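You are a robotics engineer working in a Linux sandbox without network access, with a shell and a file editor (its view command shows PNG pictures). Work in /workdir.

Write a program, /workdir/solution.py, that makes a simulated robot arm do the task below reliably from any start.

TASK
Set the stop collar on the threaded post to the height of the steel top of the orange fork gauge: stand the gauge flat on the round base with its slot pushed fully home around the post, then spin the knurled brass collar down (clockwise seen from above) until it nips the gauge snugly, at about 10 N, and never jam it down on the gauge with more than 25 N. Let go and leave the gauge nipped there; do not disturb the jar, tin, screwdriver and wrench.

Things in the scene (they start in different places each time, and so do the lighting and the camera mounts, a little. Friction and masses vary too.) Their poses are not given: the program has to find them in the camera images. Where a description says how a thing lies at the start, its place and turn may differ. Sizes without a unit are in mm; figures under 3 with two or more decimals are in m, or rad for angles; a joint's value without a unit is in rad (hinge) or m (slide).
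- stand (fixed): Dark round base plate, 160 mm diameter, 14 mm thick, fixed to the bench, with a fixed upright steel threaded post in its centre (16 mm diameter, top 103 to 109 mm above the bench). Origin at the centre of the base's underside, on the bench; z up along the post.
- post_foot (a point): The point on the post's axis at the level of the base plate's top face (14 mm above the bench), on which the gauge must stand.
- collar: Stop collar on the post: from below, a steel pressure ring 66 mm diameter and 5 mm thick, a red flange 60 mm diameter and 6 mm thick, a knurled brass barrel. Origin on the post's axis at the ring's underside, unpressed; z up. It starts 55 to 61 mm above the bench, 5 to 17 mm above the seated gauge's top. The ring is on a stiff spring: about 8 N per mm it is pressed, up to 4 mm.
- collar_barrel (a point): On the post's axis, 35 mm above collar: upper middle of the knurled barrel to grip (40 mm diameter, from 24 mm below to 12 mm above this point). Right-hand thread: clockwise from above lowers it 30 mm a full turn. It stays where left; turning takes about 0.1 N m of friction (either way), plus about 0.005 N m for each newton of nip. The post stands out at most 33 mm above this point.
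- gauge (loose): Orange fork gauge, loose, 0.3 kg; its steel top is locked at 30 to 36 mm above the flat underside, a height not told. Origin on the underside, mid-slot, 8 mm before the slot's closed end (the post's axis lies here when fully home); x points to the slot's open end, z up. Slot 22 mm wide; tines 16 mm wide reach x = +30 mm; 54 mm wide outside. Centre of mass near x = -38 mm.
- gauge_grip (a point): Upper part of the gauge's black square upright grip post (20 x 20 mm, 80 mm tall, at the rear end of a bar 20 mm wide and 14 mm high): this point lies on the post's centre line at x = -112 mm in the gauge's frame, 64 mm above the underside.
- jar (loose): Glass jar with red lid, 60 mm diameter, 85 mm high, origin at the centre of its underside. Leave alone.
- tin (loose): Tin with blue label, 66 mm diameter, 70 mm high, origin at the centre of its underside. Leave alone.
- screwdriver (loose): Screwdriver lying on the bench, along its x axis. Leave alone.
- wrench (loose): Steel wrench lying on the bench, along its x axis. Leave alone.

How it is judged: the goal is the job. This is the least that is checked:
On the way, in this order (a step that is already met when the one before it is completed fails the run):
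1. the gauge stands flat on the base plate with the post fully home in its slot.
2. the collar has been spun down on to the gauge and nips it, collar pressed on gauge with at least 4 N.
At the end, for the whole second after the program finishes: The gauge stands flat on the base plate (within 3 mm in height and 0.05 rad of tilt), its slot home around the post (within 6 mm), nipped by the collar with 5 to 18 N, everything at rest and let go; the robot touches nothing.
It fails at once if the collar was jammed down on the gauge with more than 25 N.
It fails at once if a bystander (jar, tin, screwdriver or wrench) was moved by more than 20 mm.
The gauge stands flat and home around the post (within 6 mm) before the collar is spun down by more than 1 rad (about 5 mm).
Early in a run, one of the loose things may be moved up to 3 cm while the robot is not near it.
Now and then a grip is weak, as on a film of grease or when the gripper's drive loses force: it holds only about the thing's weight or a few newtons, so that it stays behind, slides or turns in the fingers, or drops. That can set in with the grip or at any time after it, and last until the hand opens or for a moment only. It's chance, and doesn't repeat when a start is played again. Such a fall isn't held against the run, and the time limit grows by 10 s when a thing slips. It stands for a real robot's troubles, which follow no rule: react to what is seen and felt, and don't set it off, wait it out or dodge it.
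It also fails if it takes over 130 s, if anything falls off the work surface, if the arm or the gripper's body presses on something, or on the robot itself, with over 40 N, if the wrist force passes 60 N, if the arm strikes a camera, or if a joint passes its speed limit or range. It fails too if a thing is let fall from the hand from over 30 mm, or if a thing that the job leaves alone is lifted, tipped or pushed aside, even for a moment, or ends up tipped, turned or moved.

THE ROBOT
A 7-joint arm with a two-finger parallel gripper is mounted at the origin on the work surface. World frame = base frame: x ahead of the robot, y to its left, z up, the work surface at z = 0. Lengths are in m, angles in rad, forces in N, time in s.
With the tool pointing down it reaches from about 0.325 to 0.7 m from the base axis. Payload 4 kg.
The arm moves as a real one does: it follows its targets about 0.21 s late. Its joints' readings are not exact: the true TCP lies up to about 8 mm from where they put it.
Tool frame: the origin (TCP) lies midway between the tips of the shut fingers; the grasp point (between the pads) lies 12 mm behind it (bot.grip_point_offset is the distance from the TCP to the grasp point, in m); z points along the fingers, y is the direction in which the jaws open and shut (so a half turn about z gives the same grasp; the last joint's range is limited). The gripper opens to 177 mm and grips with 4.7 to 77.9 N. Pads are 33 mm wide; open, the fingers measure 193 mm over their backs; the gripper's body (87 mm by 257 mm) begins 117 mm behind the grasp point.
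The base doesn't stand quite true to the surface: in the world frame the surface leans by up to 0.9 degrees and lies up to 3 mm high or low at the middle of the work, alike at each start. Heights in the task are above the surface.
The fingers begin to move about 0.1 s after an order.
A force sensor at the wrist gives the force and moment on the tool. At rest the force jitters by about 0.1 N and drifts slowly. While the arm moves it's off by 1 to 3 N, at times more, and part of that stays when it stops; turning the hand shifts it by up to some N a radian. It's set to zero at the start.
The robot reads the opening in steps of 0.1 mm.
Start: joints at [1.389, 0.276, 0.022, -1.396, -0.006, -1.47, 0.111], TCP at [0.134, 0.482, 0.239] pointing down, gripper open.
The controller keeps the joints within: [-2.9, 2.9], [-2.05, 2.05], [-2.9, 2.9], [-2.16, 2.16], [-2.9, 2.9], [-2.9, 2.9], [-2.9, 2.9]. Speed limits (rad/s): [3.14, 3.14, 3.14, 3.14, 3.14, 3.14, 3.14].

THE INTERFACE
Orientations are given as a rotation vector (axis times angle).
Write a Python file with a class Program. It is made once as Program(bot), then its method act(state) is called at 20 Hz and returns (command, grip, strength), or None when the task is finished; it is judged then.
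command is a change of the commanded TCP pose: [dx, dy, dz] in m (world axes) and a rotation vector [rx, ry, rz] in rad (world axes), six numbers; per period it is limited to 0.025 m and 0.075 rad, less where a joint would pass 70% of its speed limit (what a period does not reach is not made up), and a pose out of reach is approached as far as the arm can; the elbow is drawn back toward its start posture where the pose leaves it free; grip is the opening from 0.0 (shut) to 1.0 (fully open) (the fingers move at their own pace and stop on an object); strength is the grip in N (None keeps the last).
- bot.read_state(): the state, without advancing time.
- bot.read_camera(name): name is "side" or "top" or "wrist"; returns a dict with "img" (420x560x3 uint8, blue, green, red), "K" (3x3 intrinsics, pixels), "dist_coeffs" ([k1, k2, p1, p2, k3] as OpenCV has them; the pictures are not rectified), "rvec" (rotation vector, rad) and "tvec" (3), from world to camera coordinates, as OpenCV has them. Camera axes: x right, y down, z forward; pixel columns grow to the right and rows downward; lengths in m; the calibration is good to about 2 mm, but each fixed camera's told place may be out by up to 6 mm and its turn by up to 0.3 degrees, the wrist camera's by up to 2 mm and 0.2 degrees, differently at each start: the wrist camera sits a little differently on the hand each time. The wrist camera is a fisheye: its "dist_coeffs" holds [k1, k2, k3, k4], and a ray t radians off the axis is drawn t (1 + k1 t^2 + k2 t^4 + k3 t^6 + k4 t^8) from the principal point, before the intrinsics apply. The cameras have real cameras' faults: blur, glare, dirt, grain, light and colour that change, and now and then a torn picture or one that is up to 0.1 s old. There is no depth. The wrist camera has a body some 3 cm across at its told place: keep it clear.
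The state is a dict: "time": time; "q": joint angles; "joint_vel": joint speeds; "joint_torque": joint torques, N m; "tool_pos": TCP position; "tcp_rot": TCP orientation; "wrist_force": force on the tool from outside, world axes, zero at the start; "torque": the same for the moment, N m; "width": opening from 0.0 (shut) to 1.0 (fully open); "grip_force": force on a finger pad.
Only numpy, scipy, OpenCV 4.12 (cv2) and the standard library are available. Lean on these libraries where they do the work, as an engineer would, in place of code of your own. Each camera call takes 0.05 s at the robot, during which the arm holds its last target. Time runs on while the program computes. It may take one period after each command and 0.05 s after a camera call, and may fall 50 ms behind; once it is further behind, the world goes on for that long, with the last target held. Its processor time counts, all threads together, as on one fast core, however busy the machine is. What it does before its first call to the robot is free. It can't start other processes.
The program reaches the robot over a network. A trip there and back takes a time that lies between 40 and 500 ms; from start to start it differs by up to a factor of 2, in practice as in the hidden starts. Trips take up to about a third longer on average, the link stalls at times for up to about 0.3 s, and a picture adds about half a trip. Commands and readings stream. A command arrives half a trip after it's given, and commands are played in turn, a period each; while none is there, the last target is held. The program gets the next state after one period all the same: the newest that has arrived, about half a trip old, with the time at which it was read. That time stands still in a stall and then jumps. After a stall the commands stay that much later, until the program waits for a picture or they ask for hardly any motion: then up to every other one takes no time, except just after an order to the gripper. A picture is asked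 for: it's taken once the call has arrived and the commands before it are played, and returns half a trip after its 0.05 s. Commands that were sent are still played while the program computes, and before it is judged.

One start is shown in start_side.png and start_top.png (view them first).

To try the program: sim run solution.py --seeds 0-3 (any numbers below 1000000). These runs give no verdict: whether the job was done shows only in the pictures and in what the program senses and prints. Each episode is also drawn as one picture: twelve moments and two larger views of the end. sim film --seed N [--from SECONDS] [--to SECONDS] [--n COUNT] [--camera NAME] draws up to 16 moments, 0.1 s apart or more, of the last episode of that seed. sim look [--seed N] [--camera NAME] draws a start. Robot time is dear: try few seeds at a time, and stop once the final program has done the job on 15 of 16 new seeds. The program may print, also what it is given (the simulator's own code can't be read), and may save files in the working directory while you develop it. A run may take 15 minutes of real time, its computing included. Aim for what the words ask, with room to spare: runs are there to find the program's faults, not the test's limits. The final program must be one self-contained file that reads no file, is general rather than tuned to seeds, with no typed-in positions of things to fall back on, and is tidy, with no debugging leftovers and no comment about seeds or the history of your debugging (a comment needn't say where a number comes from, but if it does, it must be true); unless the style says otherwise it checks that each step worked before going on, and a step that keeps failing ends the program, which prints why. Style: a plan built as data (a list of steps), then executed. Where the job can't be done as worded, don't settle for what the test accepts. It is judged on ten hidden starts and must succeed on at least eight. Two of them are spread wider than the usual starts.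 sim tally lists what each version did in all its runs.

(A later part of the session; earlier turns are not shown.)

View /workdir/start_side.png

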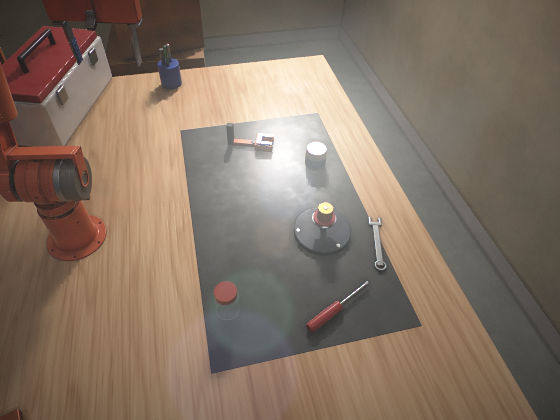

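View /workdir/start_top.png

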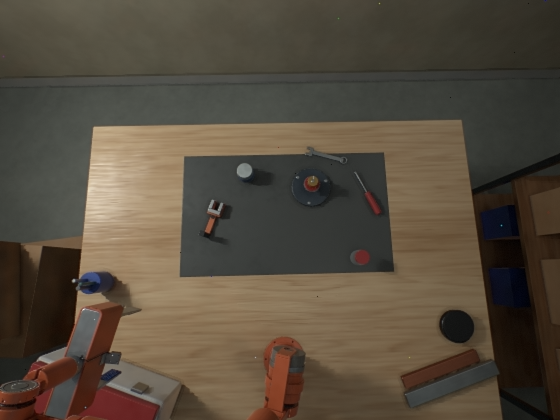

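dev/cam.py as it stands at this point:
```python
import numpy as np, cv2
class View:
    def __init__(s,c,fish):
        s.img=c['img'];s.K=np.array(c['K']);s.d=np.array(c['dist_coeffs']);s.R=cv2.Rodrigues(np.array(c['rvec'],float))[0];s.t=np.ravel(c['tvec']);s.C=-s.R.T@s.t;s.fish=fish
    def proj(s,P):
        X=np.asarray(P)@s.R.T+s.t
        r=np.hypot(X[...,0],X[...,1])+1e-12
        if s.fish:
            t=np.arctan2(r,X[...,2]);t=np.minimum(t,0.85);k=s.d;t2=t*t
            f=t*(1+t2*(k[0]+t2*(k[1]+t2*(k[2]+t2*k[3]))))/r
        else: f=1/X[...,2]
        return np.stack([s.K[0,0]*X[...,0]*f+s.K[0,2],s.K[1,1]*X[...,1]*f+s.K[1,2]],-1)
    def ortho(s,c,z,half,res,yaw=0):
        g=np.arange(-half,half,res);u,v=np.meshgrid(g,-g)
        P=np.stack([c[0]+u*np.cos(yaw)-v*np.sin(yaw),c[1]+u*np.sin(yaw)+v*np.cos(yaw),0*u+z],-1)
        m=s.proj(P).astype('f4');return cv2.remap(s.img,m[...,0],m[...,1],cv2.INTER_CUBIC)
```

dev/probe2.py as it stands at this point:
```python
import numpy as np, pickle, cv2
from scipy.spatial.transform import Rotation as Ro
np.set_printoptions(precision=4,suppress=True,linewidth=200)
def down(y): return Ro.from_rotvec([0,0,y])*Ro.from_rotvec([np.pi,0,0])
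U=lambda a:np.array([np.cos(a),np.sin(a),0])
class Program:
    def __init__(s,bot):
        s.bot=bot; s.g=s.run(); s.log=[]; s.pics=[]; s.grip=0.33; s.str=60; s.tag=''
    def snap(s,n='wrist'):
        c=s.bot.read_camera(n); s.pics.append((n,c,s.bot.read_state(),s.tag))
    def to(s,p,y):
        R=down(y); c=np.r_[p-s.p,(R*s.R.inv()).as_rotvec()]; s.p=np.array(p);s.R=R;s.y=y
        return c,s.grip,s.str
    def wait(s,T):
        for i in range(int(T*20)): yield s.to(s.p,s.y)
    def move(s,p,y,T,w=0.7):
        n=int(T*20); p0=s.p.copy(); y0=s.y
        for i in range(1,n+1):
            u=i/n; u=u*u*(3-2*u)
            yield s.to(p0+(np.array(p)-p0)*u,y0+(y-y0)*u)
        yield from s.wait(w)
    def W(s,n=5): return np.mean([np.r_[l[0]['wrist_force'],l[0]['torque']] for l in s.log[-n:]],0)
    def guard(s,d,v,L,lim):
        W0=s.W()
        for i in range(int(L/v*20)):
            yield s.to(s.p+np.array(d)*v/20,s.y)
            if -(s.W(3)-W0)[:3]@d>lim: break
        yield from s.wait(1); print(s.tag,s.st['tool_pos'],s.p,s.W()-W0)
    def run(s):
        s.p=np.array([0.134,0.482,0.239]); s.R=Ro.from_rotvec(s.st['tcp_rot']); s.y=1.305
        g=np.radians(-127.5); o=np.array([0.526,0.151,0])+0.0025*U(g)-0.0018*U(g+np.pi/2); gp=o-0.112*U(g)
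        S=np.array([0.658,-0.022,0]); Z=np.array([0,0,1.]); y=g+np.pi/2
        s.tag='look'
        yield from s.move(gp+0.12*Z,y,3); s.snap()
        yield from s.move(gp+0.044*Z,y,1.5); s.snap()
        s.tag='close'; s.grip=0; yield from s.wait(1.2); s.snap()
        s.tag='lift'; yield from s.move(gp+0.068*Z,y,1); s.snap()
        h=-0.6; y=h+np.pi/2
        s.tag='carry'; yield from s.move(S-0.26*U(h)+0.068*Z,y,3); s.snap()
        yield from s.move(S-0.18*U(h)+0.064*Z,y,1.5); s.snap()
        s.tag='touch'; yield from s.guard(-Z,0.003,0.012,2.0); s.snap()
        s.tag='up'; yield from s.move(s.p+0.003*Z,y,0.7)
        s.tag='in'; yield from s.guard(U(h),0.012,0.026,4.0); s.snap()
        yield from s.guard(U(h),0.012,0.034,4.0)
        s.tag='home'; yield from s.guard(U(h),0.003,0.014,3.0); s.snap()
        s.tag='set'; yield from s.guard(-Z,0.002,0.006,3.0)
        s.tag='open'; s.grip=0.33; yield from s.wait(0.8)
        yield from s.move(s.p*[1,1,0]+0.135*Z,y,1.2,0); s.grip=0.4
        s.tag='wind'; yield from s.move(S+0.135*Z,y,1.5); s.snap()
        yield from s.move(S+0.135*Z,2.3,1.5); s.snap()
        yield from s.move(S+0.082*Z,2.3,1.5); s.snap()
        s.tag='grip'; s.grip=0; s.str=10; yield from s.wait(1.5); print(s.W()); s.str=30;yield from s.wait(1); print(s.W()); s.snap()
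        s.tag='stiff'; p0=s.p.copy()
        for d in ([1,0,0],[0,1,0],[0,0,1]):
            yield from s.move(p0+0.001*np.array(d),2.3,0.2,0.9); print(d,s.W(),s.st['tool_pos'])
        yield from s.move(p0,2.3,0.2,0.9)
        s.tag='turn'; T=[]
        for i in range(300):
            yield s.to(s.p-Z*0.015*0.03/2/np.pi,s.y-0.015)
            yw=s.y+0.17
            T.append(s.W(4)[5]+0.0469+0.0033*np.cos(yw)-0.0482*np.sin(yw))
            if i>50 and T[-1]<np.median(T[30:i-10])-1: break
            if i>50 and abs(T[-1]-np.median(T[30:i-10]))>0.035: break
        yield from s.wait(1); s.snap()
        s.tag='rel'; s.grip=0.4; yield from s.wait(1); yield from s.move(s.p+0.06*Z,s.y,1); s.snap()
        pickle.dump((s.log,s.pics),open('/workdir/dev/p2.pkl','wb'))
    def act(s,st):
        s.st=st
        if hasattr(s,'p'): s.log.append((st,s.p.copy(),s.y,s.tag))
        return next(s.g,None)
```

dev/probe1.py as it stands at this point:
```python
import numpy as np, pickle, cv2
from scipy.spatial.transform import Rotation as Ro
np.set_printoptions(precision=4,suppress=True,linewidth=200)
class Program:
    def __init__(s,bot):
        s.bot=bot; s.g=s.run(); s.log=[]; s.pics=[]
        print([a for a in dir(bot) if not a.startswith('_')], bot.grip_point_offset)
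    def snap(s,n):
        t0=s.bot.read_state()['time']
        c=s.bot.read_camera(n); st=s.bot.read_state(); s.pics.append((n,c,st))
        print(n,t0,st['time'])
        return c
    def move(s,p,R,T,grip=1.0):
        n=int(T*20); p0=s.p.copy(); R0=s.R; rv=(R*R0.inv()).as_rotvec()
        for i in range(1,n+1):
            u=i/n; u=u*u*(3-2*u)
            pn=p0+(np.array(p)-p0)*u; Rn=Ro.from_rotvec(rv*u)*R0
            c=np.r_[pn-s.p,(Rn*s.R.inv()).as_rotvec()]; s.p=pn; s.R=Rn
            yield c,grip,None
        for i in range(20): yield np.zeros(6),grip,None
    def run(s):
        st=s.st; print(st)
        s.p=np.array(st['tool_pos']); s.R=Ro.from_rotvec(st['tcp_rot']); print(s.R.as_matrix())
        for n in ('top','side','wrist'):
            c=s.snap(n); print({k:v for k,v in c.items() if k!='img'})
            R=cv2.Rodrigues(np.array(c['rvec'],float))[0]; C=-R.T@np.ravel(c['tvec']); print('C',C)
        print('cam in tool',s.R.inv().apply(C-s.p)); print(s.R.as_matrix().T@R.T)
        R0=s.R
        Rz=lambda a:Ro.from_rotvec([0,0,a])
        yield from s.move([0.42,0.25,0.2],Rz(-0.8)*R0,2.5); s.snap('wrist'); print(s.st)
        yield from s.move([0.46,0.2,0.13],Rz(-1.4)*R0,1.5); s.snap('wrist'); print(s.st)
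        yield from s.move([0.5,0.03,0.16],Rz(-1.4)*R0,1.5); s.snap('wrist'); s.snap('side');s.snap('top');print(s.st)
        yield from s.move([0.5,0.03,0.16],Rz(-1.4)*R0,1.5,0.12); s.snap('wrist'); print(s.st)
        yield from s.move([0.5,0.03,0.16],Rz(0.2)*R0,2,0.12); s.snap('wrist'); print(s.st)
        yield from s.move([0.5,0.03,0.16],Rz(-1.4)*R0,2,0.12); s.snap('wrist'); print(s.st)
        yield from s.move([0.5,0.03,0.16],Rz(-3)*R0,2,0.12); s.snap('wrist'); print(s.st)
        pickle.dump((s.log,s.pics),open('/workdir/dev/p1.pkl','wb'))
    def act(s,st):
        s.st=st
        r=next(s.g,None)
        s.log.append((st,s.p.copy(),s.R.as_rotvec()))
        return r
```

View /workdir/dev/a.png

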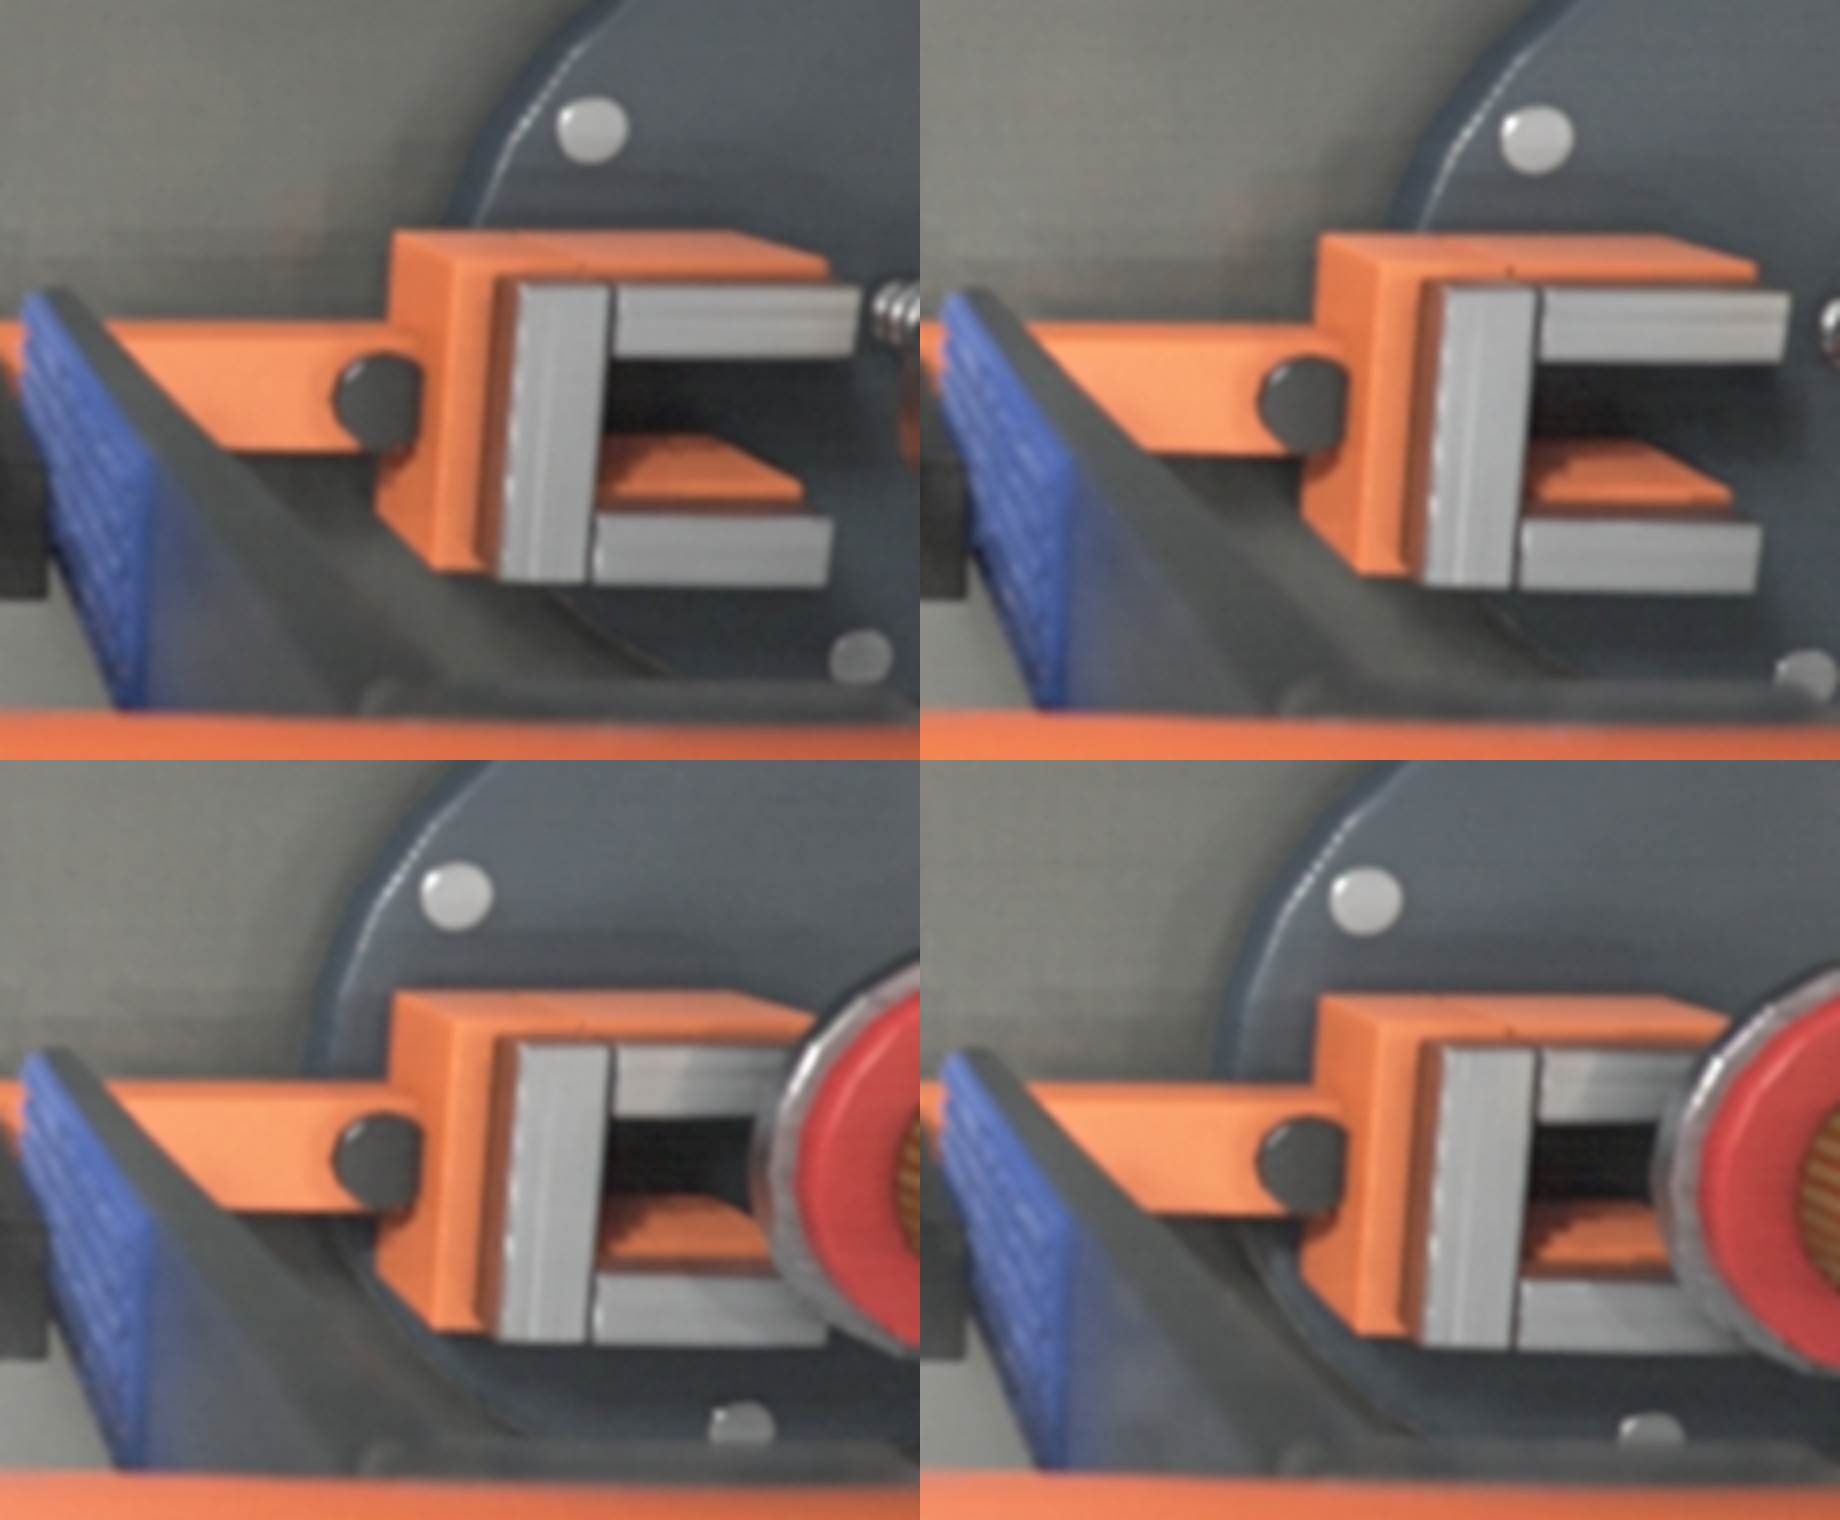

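```bash
cd /workdir; cat > dev/plot.py <<'E'
import numpy as np, cv2
def plot(x,ys,w=900,h=300,yr=None,title='',marks=()):
    im=np.full((h,w,3),255,np.uint8);x=np.asarray(x,float)
    lo,hi=yr or (min(np.nanmin(y) for y in ys),max(np.nanmax(y) for y in ys))
    x0,x1=x.min(),x.max()
    X=lambda v:(50+(v-x0)/(x1-x0+1e-12)*(w-60)); Y=lambda v:h-20-(v-lo)/(hi-lo+1e-12)*(h-40)
    for v in np.linspace(lo,hi,6):
        cv2.line(im,(50,int(Y(v))),(w,int(Y(v))),(220,)*3);cv2.putText(im,'%.3g'%v,(0,int(Y(v))+4),0,0.4,(0,0,0))
    for v in np.linspace(x0,x1,9): cv2.putText(im,'%.2f'%v,(int(X(v))-20,h-3),0,0.4,(0,0,0))
    for m in marks: cv2.line(im,(int(X(m)),0),(int(X(m)),h),(0,200,255))
    for y,c in zip(ys,[(0,0,255),(0,160,0),(255,0,0),(0,0,0),(200,0,200)]):
        cv2.polylines(im,[np.c_[X(x),np.clip(Y(np.asarray(y)),-5,h+5)].astype(np.int32)],False,c,1,cv2.LINE_AA)
    cv2.putText(im,title,(60,14),0,0.5,(0,0,0));return im
E
python3 -c "
import sys;sys.path.insert(0,'dev')
from plot import *
from cam import *
import pickle
from scipy.spatial.transform import Rotation as Ro
np.set_printoptions(precision=4,suppress=True,linewidth=200)
log,pics=pickle.load(open('dev/p2.pkl','rb'))
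l1,_=pickle.load(open('dev/p1.pkl','rb'))
def RW(L):
  R=Ro.from_rotvec([l[0]['tcp_rot'] for l in L]).as_matrix();return R,np.array([l[0]['wrist_force'] for l in L]),np.array([l[0]['torque'] for l in L])
R,F,T=RW(l1);A=np.c_[np.ones(len(R)),R[:,0,0],R[:,1,0]];B=np.linalg.lstsq(A,np.c_[F,T],rcond=None)[0]
L=[l for l in log if l[3]=='turn'];R,F,T=RW(L);W=np.c_[F,T]-np.c_[np.ones(len(R)),R[:,0,0],R[:,1,0]]@B
Ft=np.einsum('nji,nj->ni',R,W[:,:3]);Tt=np.einsum('nji,nj->ni',R,W[:,3:])
a=2.295-np.arctan2(R[:,1,0],R[:,0,0]);k=0.03/2/np.pi
Qw=W[:,5]+k*W[:,2];Qt=-(Tt[:,2]+k*Ft[:,2])
m=(a>0.15)&(a<1.55);x=np.linalg.lstsq(np.c_[a*0+1,Ft[:,:2]][m],Qt[m],rcond=None)[0];print(x)
print(np.linalg.lstsq(Ft[:,:2],Tt[:,:2],rcond=None)[0])
cv2.imwrite('dev/a.png',np.vstack([plot(a,[Qw,Qt,Qt-Ft[:,:2]@x[1:]],yr=(0,0.25),title='Q world, Q tool, regressed',h=450),plot(a,Ft.T,title='F tool'),plot(a,[Tt[:,0]-0.235*-Ft[:,1],Tt[:,1]-0.235*Ft[:,0]],title='bend')]))
V=View(pics[0][1],True);yaw=np.radians(-127.5);c=np.array([0.526,0.151])
im=V.ortho(c-0.04*np.array([np.cos(yaw),np.sin(yaw)]),0.033,0.1,0.0002,yaw)[250:750].copy();cv2.circle(im,(700,250),3,(255,0,0),-1);cv2.imwrite('dev/b.png',im)
"
```

View /workdir/dev/a.png

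View /workdir/dev/b.png

```text
[ 0.1181 -0.0002 -0.0017]
[[-0.0144  0.2486]
 [-0.2188 -0.0075]]
```

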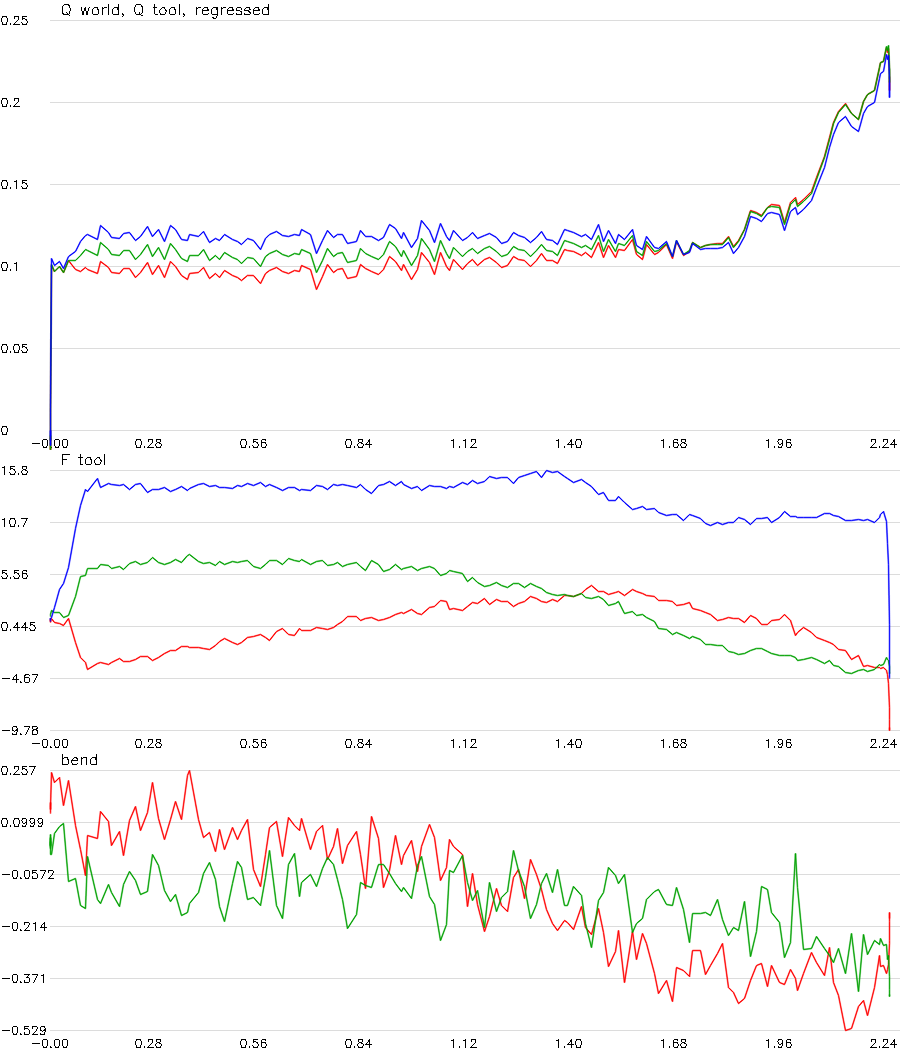

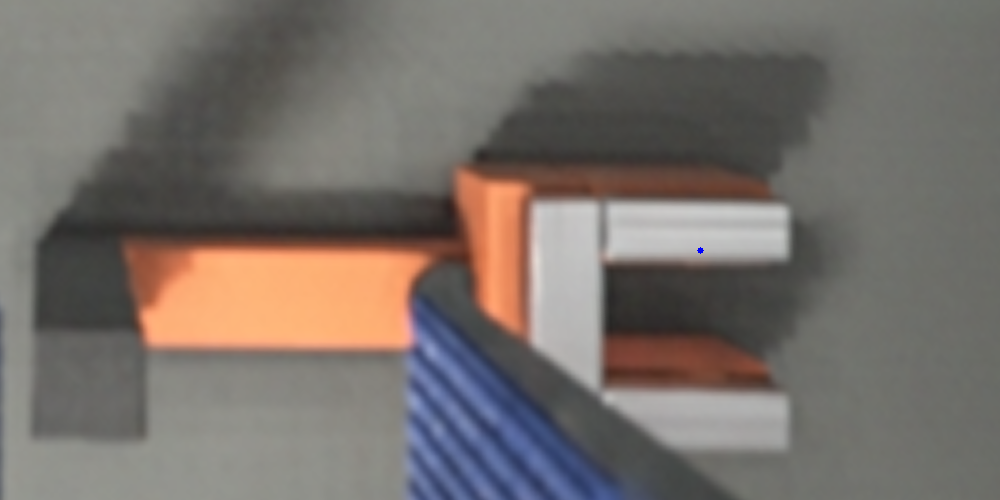

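```bash
cd /workdir; cat > dev/vis.py <<'E'
from dataclasses import dataclass

import cv2
import numpy as np
from scipy.ndimage import gaussian_filter1d, map_coordinates
from scipy.optimize import least_squares
from scipy.spatial.transform import RigidTransform, Rotation

MM = 0.001
UP = np.array([0.0, 0.0, 1.0])

# ---------------------------------------------------------------- geometry


def unit(angle):
    return np.array([np.cos(angle), np.sin(angle), 0.0])


def wrap(angle):
    return (angle + np.pi) % (2 * np.pi) - np.pi


def bearing(vector):
    return np.arctan2(vector[1], vector[0])


def frame(position, yaw=0.0, pitch=0.0):
    return RigidTransform.from_components(position, Rotation.from_euler("ZY", [yaw, pitch]))


# ---------------------------------------------------------------- shapes

GROUND, MASKED, ORANGE, STEEL, RED, BRASS = range(6)

# Weights on (blue, green, red) under which the first material is the brighter of a pair.
CONTRAST = np.zeros((6, 6, 3))
for first, second, weights in [
        (ORANGE, GROUND, (-1, 0, 1)), (ORANGE, STEEL, (-1, 0, 1)), (STEEL, GROUND, (1, 0, 0)),
        (RED, GROUND, (0, -1, 1)), (RED, STEEL, (0, -1, 1)),
        (BRASS, GROUND, (-1, 0.5, 0.5)), (BRASS, STEEL, (-1, 0.5, 0.5)), (BRASS, RED, (-1, 1, 0))]:
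    CONTRAST[first, second] = weights
    CONTRAST[second, first] = np.negative(weights)


class Prism:
    """A convex upright prism. Only the top rim of a round one counts as an edge."""

    def __init__(self, outline, heights, material, adjustable=False):
        self.outline = MM * np.asarray(outline, float)
        self.bottom, self.top = MM * np.asarray(heights, float)
        self.material = material
        self.adjustable = adjustable
        self.sides = np.roll(self.outline, -1, axis=0) - self.outline
        outward = self.sides[:, ::-1] * (1, -1)
        self.normals = np.vstack([np.pad(outward, ((0, 0), (0, 1))), -UP, UP])
        self.offsets = np.r_[(outward * self.outline).sum(1), -self.bottom, self.top]

    def range_along(self, eye, rays, rise):
        """Distance at which each ray from the eye enters the prism (inf if it misses)."""
        rate = rays @ self.normals.T + 1e-15
        room = self.offsets - self.normals @ eye
        room[-1] += rise * self.adjustable
        enter = np.where(rate < 0, room / rate, 0.0).max(1)
        leave = np.where(rate > 0, room / rate, np.inf).min(1)
        return np.where(enter < leave, enter, np.inf)

    def edge_samples(self):
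        """Rows of (point, tangent, whether it rises with an adjustable top)."""
        boxy = len(self.outline) == 4
        for corner, side in zip(self.outline, self.sides):
            edges = [(np.r_[corner, self.top], np.r_[side, 0], self.adjustable)]
            if boxy and not self.adjustable:
                edges += [(np.r_[corner, self.bottom], np.r_[side, 0], False),
                          (np.r_[corner, self.bottom], (self.top - self.bottom) * UP, False)]
            for start, span, rises in edges:
                length = np.linalg.norm(span)
                count = max(1, round(length / (3.5 * MM)))
                for share in (np.arange(count) + 0.5) / count:
                    yield np.r_[start + share * span, span / length, rises]


def box(x, y, z, material, adjustable=False):
    return Prism([(x[0], y[0]), (x[1], y[0]), (x[1], y[1]), (x[0], y[1])], z, material, adjustable)


def disc(radius, z, material, x=0.0):
    angles = np.linspace(0, 2 * np.pi, 40, endpoint=False)
    return Prism(np.c_[x + radius * np.cos(angles), radius * np.sin(angles)], z, material)


class Shape:
    def __init__(self, *prisms):
        self.prisms = prisms
        rows = [row for prism in prisms if prism.material != MASKED for row in prism.edge_samples()]
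        rows = np.reshape(rows, (-1, 7))
        self.points, self.tangents, self.rises = rows[:, :3], rows[:, 3:6], rows[:, 6:]


@dataclass
class Placed:
    """A shape at a pose, its adjustable top raised by `rise`."""
    shape: Shape
    pose: RigidTransform
    rise: float = 0.0

    def points(self):
        return self.pose.apply(self.shape.points + self.rise * self.shape.rises * UP)


def cast(scene, eye, targets):
    """Material and distance of the first surface met on the way from the eye to each target."""
    rays = targets - eye
    rays /= np.linalg.norm(rays, axis=1, keepdims=True)
    ranges, materials = [np.full(len(rays), 10.0)], [GROUND]
    for thing in scene:
        inverse = thing.pose.inv()
        local_eye, local_rays = inverse.apply(eye), inverse.rotation.apply(rays)
        for prism in thing.shape.prisms:
            ranges.append(prism.range_along(local_eye, local_rays, thing.rise))
            materials.append(prism.material)
    return np.take(materials, np.argmin(ranges, 0)), np.min(ranges, 0)


def make_gauge(H=24,xb=-28,sb=-22,st=29,so=25,si=13,sf=-8):
  return Shape(
    box((-122, xb), (-10, 10), (0, 14), ORANGE),
    box((xb, -8), (-27, 27), (0, H), ORANGE),
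    box((-8, 30), (11, 27), (0, H), ORANGE),
    box((-8, 30), (-27, -11), (0, H), ORANGE),
    box((sb, sf), (-so, so), (H, 32.5), ORANGE, True),
    box((sf, st), (si, so), (H, 32.5), ORANGE, True),
    box((sf, st), (-so, -si), (H, 32.5), ORANGE, True),
    box((sb, sf), (-so, so), (H, 33), STEEL, True),
    box((sf, st), (si, so), (H, 33), STEEL, True),
    box((sf, st), (-so, -si), (H, 33), STEEL, True),
    disc(10, (14, 22), MASKED, x=-36),
    box((-124, -100), (-12, 12), (0, 82), MASKED))
GAUGE=make_gauge()

COLLAR = Shape(
    disc(33, (0, 5), MASKED),
    disc(30, (5, 11), RED),
    disc(20, (11, 47), BRASS))


def hand_shape(opening):
    """The fingers and the gripper's body in the tool frame, a little oversize."""
    inner = opening / 2 / MM
    return Shape(box((-19, 19), (inner - 2, inner + 12), (-130, 2), MASKED),
                 box((-19, 19), (-inner - 12, 2 - inner), (-130, 2), MASKED),
                 box((-46, 46), (-130, 130), (-200, -125), MASKED))


# ---------------------------------------------------------------- pictures


class View:
    """A white-balanced picture with its calibration and, for the wrist camera, the hand's pose."""

    def __init__(self, shot, hand=None):
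        self.hand = hand
        self.lens = cv2 if hand is None else cv2.fisheye
        self.matrix = np.asarray(shot["K"], float)
        self.distortion = np.asarray(shot["dist_coeffs"], float)
        self.rvec = np.asarray(shot["rvec"], float).ravel()
        self.rotation = Rotation.from_rotvec(self.rvec).as_matrix()
        self.told_eye = -self.rotation.T @ np.ravel(shot["tvec"])
        self.eye = self.told_eye
        image = shot["img"].astype(np.float32)
        pixels = image[100:300:4, 140:420:4].reshape(-1, 3) + 1
        colourful = np.ptp(pixels, axis=1) / pixels.max(1)
        grey = np.median(pixels[colourful <= np.quantile(colourful, 0.6)], axis=0)
        self.image = image * (grey.mean() / grey).astype(np.float32)

    def correct_mount(self, offset):
        """Shift the wrist camera from its told place by (x, y) in the tool frame."""
        self.eye = self.told_eye + self.hand.pose.rotation.apply(np.r_[offset, 0.0])

    def project(self, points):
        points = np.reshape(points - self.eye, (-1, 1, 3))
        return self.lens.projectPoints(points, self.rvec, np.zeros(3), self.matrix, self.distortion)[0][:, 0]

    def plan(self, grid, height):
        """The picture resampled on a level grid: columns run along x, rows along y."""
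        to_camera = self.rotation @ np.c_[grid.step * np.eye(3)[:, :2], np.r_[grid.corner, height] - self.eye]
        maps = self.lens.initUndistortRectifyMap(
            self.matrix, self.distortion, np.eye(3), np.linalg.inv(to_camera), grid.size, cv2.CV_32FC1)
        return cv2.remap(self.image, *maps, cv2.INTER_LINEAR, borderMode=cv2.BORDER_REPLICATE)


class Grid:
    def __init__(self, centre, half_size, step):
        self.corner = np.asarray(centre[:2]) - half_size
        self.step = step
        self.size = tuple(int(n) for n in np.broadcast_to(2 * np.asarray(half_size) / step, 2))
        self.xy = self.corner + step * np.stack(np.meshgrid(*map(np.arange, self.size)), -1)

    def cells(self, points):
        return (np.asarray(points)[..., :2] - self.corner) / self.step


@dataclass
class Edges:
    """Where the visible edge samples of a shape were found in one picture."""
    index: np.ndarray
    found: np.ndarray
    normals: np.ndarray
    weights: np.ndarray


def find_edges(view, thing, others, reach):
    """Search up to `reach` pixels across each visible edge for the colour step expected there."""
    points = thing.points()
    sight = points - view.eye
    tangents = thing.pose.rotation.apply(thing.shape.tangents)
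    across = np.cross(sight, tangents)
    across *= 0.7 * MM / np.linalg.norm(across, axis=1, keepdims=True)
    scene = [thing, view.hand, *others]
    ahead, ahead_range = cast(scene, view.eye, points + across)
    behind, behind_range = cast(scene, view.eye, points - across)
    contrast = CONTRAST[ahead, behind]
    pixels = view.project(points)
    rows, columns = view.image.shape[:2]
    own_edge = np.abs(np.minimum(ahead_range, behind_range) - np.linalg.norm(sight, axis=1)) < 4 * MM
    in_picture = ((pixels > 4) & (pixels < (columns - 5, rows - 5))).all(1)
    index = np.flatnonzero(contrast.any(1) & own_edge & in_picture)
    if len(index) < 12:
        return None

    pixels = pixels[index]
    along = view.project(points[index] + MM * tangents[index]) - pixels
    along /= np.linalg.norm(along, axis=1, keepdims=True)
    normals = along[:, ::-1] * (1, -1)
    normals *= np.sign(((view.project(points[index] + across[index]) - pixels) * normals).sum(1))[:, None]
    steps = np.arange(-reach - 2, reach + 2.1, 0.25)
    probes = (pixels + steps[:, None, None] * normals + np.reshape((-1.2, 0, 1.2), (3, 1, 1, 1)) * along)
    probes = probes.reshape(-1, len(index), 2).astype(np.float32)
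    colours = cv2.remap(view.image, probes, None, cv2.INTER_LINEAR, borderMode=cv2.BORDER_REPLICATE)
    profiles = (colours.reshape(3, len(steps), -1, 3).mean(0) * contrast[index]).sum(2)
    slopes = 4 * gaussian_filter1d(profiles, 2.5, axis=0, order=1)
    best = (slopes * np.exp(-0.5 * (steps[:, None] / reach) ** 2))[8:-8].argmax(0) + 8
    near = np.abs(np.arange(len(steps))[:, None] - best) <= 3
    best = np.where(near, slopes, -np.inf).argmax(0)
    strength = slopes[best, np.arange(len(index))]
    weights = np.clip((strength - 2.0) / 8.0, 0, 1) * (np.abs(steps[best]) <= reach)
    return Edges(index, pixels + steps[best, None] * normals, normals, weights)


def fit_edges(views, place, guess, spread, others=(), reaches=(8, 5, 3, 2)):
    """Fit the parameters of place() so that the shape's edges meet those in the pictures.

    `spread` is the standard deviation of each parameter about its guess. Returns the
    parameters and, for the worst picture, the share of the edges that were met.
    """
    guess, spread = np.asarray(guess, float), np.asarray(spread, float)
    scaled = np.zeros(len(guess))

    def misses(scaled):
        points = place(guess + spread * scaled).points()
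        return [((view.project(points[e.index]) - e.found) * e.normals).sum(1) for view, e in zip(views, edges)]

    def residuals(scaled):
        return np.concatenate([m * e.weights for m, e in zip(misses(scaled), edges)] + [scaled])

    for reach in reaches:
        thing = place(guess + spread * scaled)
        edges = [find_edges(view, thing, others, reach) for view in views]
        if any(e is None for e in edges):
            return guess, 0.0
        scaled = least_squares(residuals, scaled, loss="cauchy", f_scale=max(0.7, reach / 3),
                               ftol=1e-3, max_nfev=10).x
    met = min(np.mean((np.abs(m) < 1.3) & (e.weights > 0.25)) for m, e in zip(misses(scaled), edges))
    return guess + spread * scaled, met
E
cat > dev/t1.py <<'E'
import sys;sys.path.insert(0,'dev')
from vis import *
import vis,pickle,time
np.set_printoptions(precision=4,suppress=True,linewidth=200)
def mk(c,st):
    return View(c,Placed(hand_shape(st['width']*0.177),RigidTransform.from_components(st['tool_pos'],Rotation.from_rotvec(st['tcp_rot']))))
def draw(v,th,others=(),S=5,half=(90,60)):
    e=find_edges(v,th,others,2);px=v.project(th.points()[e.index]);c=((px.min(0)+px.max(0))/2).astype(int);o=c-half
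    M=np.array([[S,0,-S*o[0]],[0,S,-S*o[1]]],float)
    im=cv2.warpAffine(np.clip(v.image,0,255).astype('u1'),M,(2*half[0]*S,2*half[1]*S),flags=cv2.INTER_CUBIC)
    for p,f,w in zip(px,e.found,e.weights):
        cv2.circle(im,tuple(((p-o)*S).round().astype(int)),2,(0,255,0),-1)
        if w>0.25: cv2.circle(im,tuple(((f-o)*S).round().astype(int)),1,(255,0,0),-1)
    return im
if __name__=='__main__':
  _,p1=pickle.load(open('dev/p1.pkl','rb'));_,p2=pickle.load(open('dev/p2.pkl','rb'))
  for n,c,s in p1[:3]: print(s['time'],s['tool_pos'],Rotation.from_rotvec(s['tcp_rot']).as_matrix()[:,2])
  V1=[mk(c,s) for n,c,s in p1 if n=='wrist'][1:];V2=[mk(c,s) for n,c,s,t in p2]
  g=np.radians(-127.5)
  def pl(G): return lambda p:Placed(G,frame(p[:3],p[3],p[4]),p[5])
  sp=[.01,.01,.005,.1,.01,.003];ims=[]
  jobs=[(V1[i],[0.526,0.150,0,g,0,0]) for i in (0,1,2,4)]+[(V2[0],np.r_[np.array([.526,.151,0])-.012*unit(g)-.014*unit(g+np.pi/2),g,0,0])]
  for i in (3,5):
    h=V2[i].hand.pose;yw=bearing(h.rotation.apply([0,1,0]));jobs.append((V2[i],np.r_[h.apply([-.01,.112,.044]),yw,0,0]))
  for v,gs in jobs:
    t=time.time();p,m=fit_edges([v],pl(GAUGE),gs,sp);print(p,m,time.time()-t);ims.append(draw(v,pl(GAUGE)(p),half=(120,70),S=4))
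  pc=lambda p:Placed(COLLAR,frame(p[:3]))
  for v in (V1[4],V1[6],V2[9],V2[10],V2[11],V2[12]):
    p,m=fit_edges([v],pc,[.658,-.022,.058],[.01,.01,.006]);print(p,m)
    if m>0: ims.append(draw(v,pc(p),half=(120,70),S=4))
  ims=ims[:7]+ims[8:11];ims+=[ims[0]*0]*(-len(ims)%2)
  cv2.imwrite('dev/a.png',np.vstack([np.hstack(ims[i:i+2]) for i in range(0,len(ims),2)]))
E
python3 dev/t1.py
```

View /workdir/dev/a.png

```text
0.4167 [0.1304 0.4822 0.2363] [-0.004  -0.0052 -1.    ]
0.9667 [0.1304 0.4822 0.2363] [-0.004  -0.0052 -1.    ]
1.5333 [0.1304 0.4822 0.2363] [-0.004  -0.0052 -1.    ]
[ 0.5218  0.1525  0.0057 -2.2248 -0.0003 -0.0007] 0.943089430894309 0.04049229621887207
[ 0.5236  0.1514  0.0036 -2.2298 -0.0036 -0.0022] 0.8493723849372385 0.04158759117126465
[ 0.5256  0.151   0.0039 -2.2278 -0.0019 -0.0011] 0.8518518518518519 0.04139232635498047
[ 0.5257  0.1497  0.0012 -2.2283  0.0001 -0.0016] 0.8267716535433071 0.03931832313537598
[ 0.5254  0.1713  0.0152 -2.226  -0.0016 -0.0061] 0.7962962962962963 0.041224002838134766
[ 0.5153  0.1564  0.0241 -2.2303  0.      0.    ] 0.0 0.004202842712402344
Traceback (most recent call last):
  File "/workdir/dev/t1.py", line 26, in <module>
    t=time.time();p,m=fit_edges([v],pl(GAUGE),gs,sp);print(p,m,time.time()-t);ims.append(draw(v,pl(GAUGE)(p),half=(120,70),S=4))
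                                                                                         ~~~~^^^^^^^^^^^^^^^^^^^^^^^^^^^^^^^^^^
  File "/workdir/dev/t1.py", line 8, in draw
    e=find_edges(v,th,others,2);px=v.project(th.points()[e.index]);c=((px.min(0)+px.max(0))/2).astype(int);o=c-half
                                                         ^^^^^^^
AttributeError: 'NoneType' object has no attribute 'index'
```

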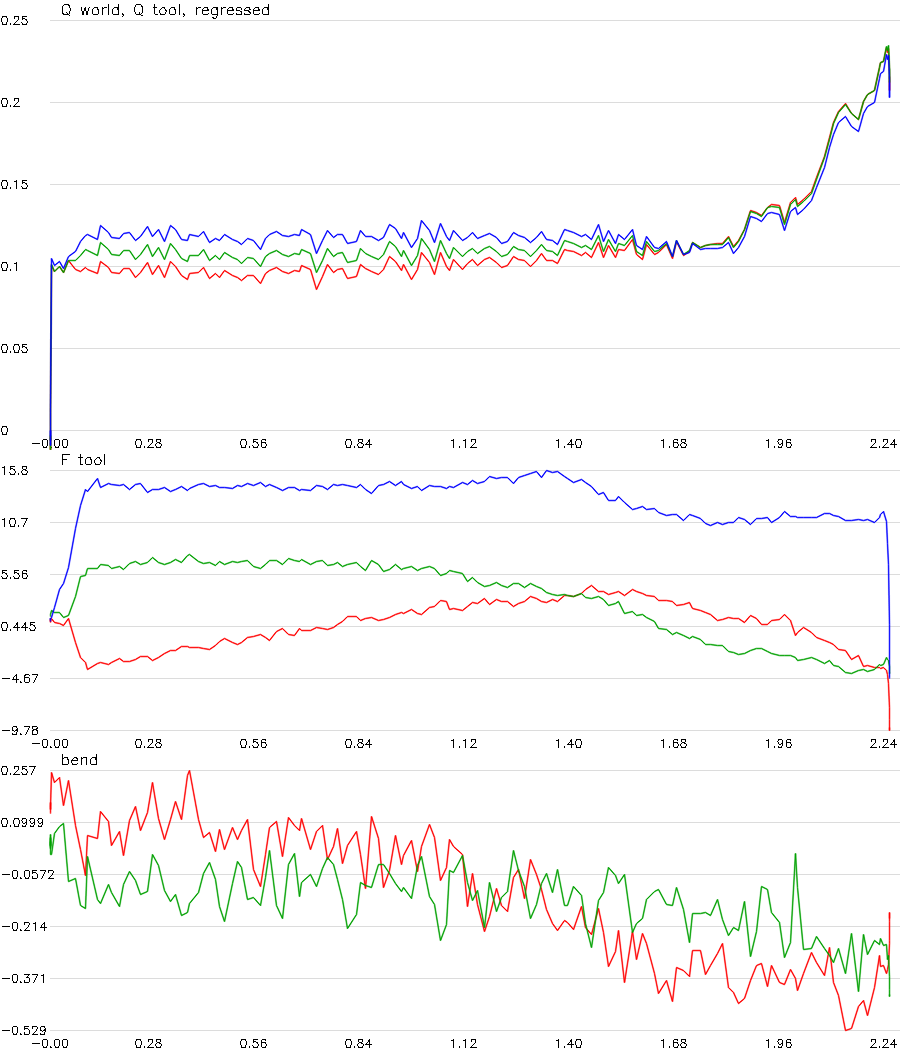

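```bash
cd /workdir; sed -i 's/box((-46, 46), (-130, 130), (-200, -125), MASKED)/box((-20, 20), (-130, 130), (-160, -129), MASKED)/' dev/vis.py; python3 dev/t1.py
```

View /workdir/dev/a.png

```text
0.4167 [0.1304 0.4822 0.2363] [-0.004  -0.0052 -1.    ]
0.9667 [0.1304 0.4822 0.2363] [-0.004  -0.0052 -1.    ]
1.5333 [0.1304 0.4822 0.2363] [-0.004  -0.0052 -1.    ]
[ 0.5218  0.1525  0.0057 -2.2248 -0.0003 -0.0007] 0.943089430894309 0.042116641998291016
[ 0.5236  0.1514  0.0036 -2.2298 -0.0036 -0.0022] 0.8493723849372385 0.04192042350769043
[ 0.5256  0.1509  0.0042 -2.2275 -0.0018 -0.001 ] 0.8559322033898306 0.04094052314758301
[ 0.5257  0.1497  0.0012 -2.2283  0.0001 -0.0016] 0.8267716535433071 0.04088115692138672
[ 0.5217  0.1693  0.0017 -2.2192 -0.0167 -0.0001] 0.9627329192546584 0.039777517318725586
[ 0.5135  0.1579  0.024  -2.226  -0.0035 -0.0002] 0.9778761061946902 0.04394865036010742
[ 0.5939  0.0069  0.0212 -0.6032 -0.      0.0005] 0.9820627802690582 0.04330778121948242
[ 0.656  -0.0231  0.0561] 0.9666666666666667
[ 0.656  -0.0214  0.0593] 1.0
[ 0.6566 -0.0222  0.0563] 1.0
[ 0.6576 -0.0222  0.0579] 0.92
[ 0.6578 -0.022   0.0575] 1.0
[ 0.658 -0.022  0.058] 0.0
```

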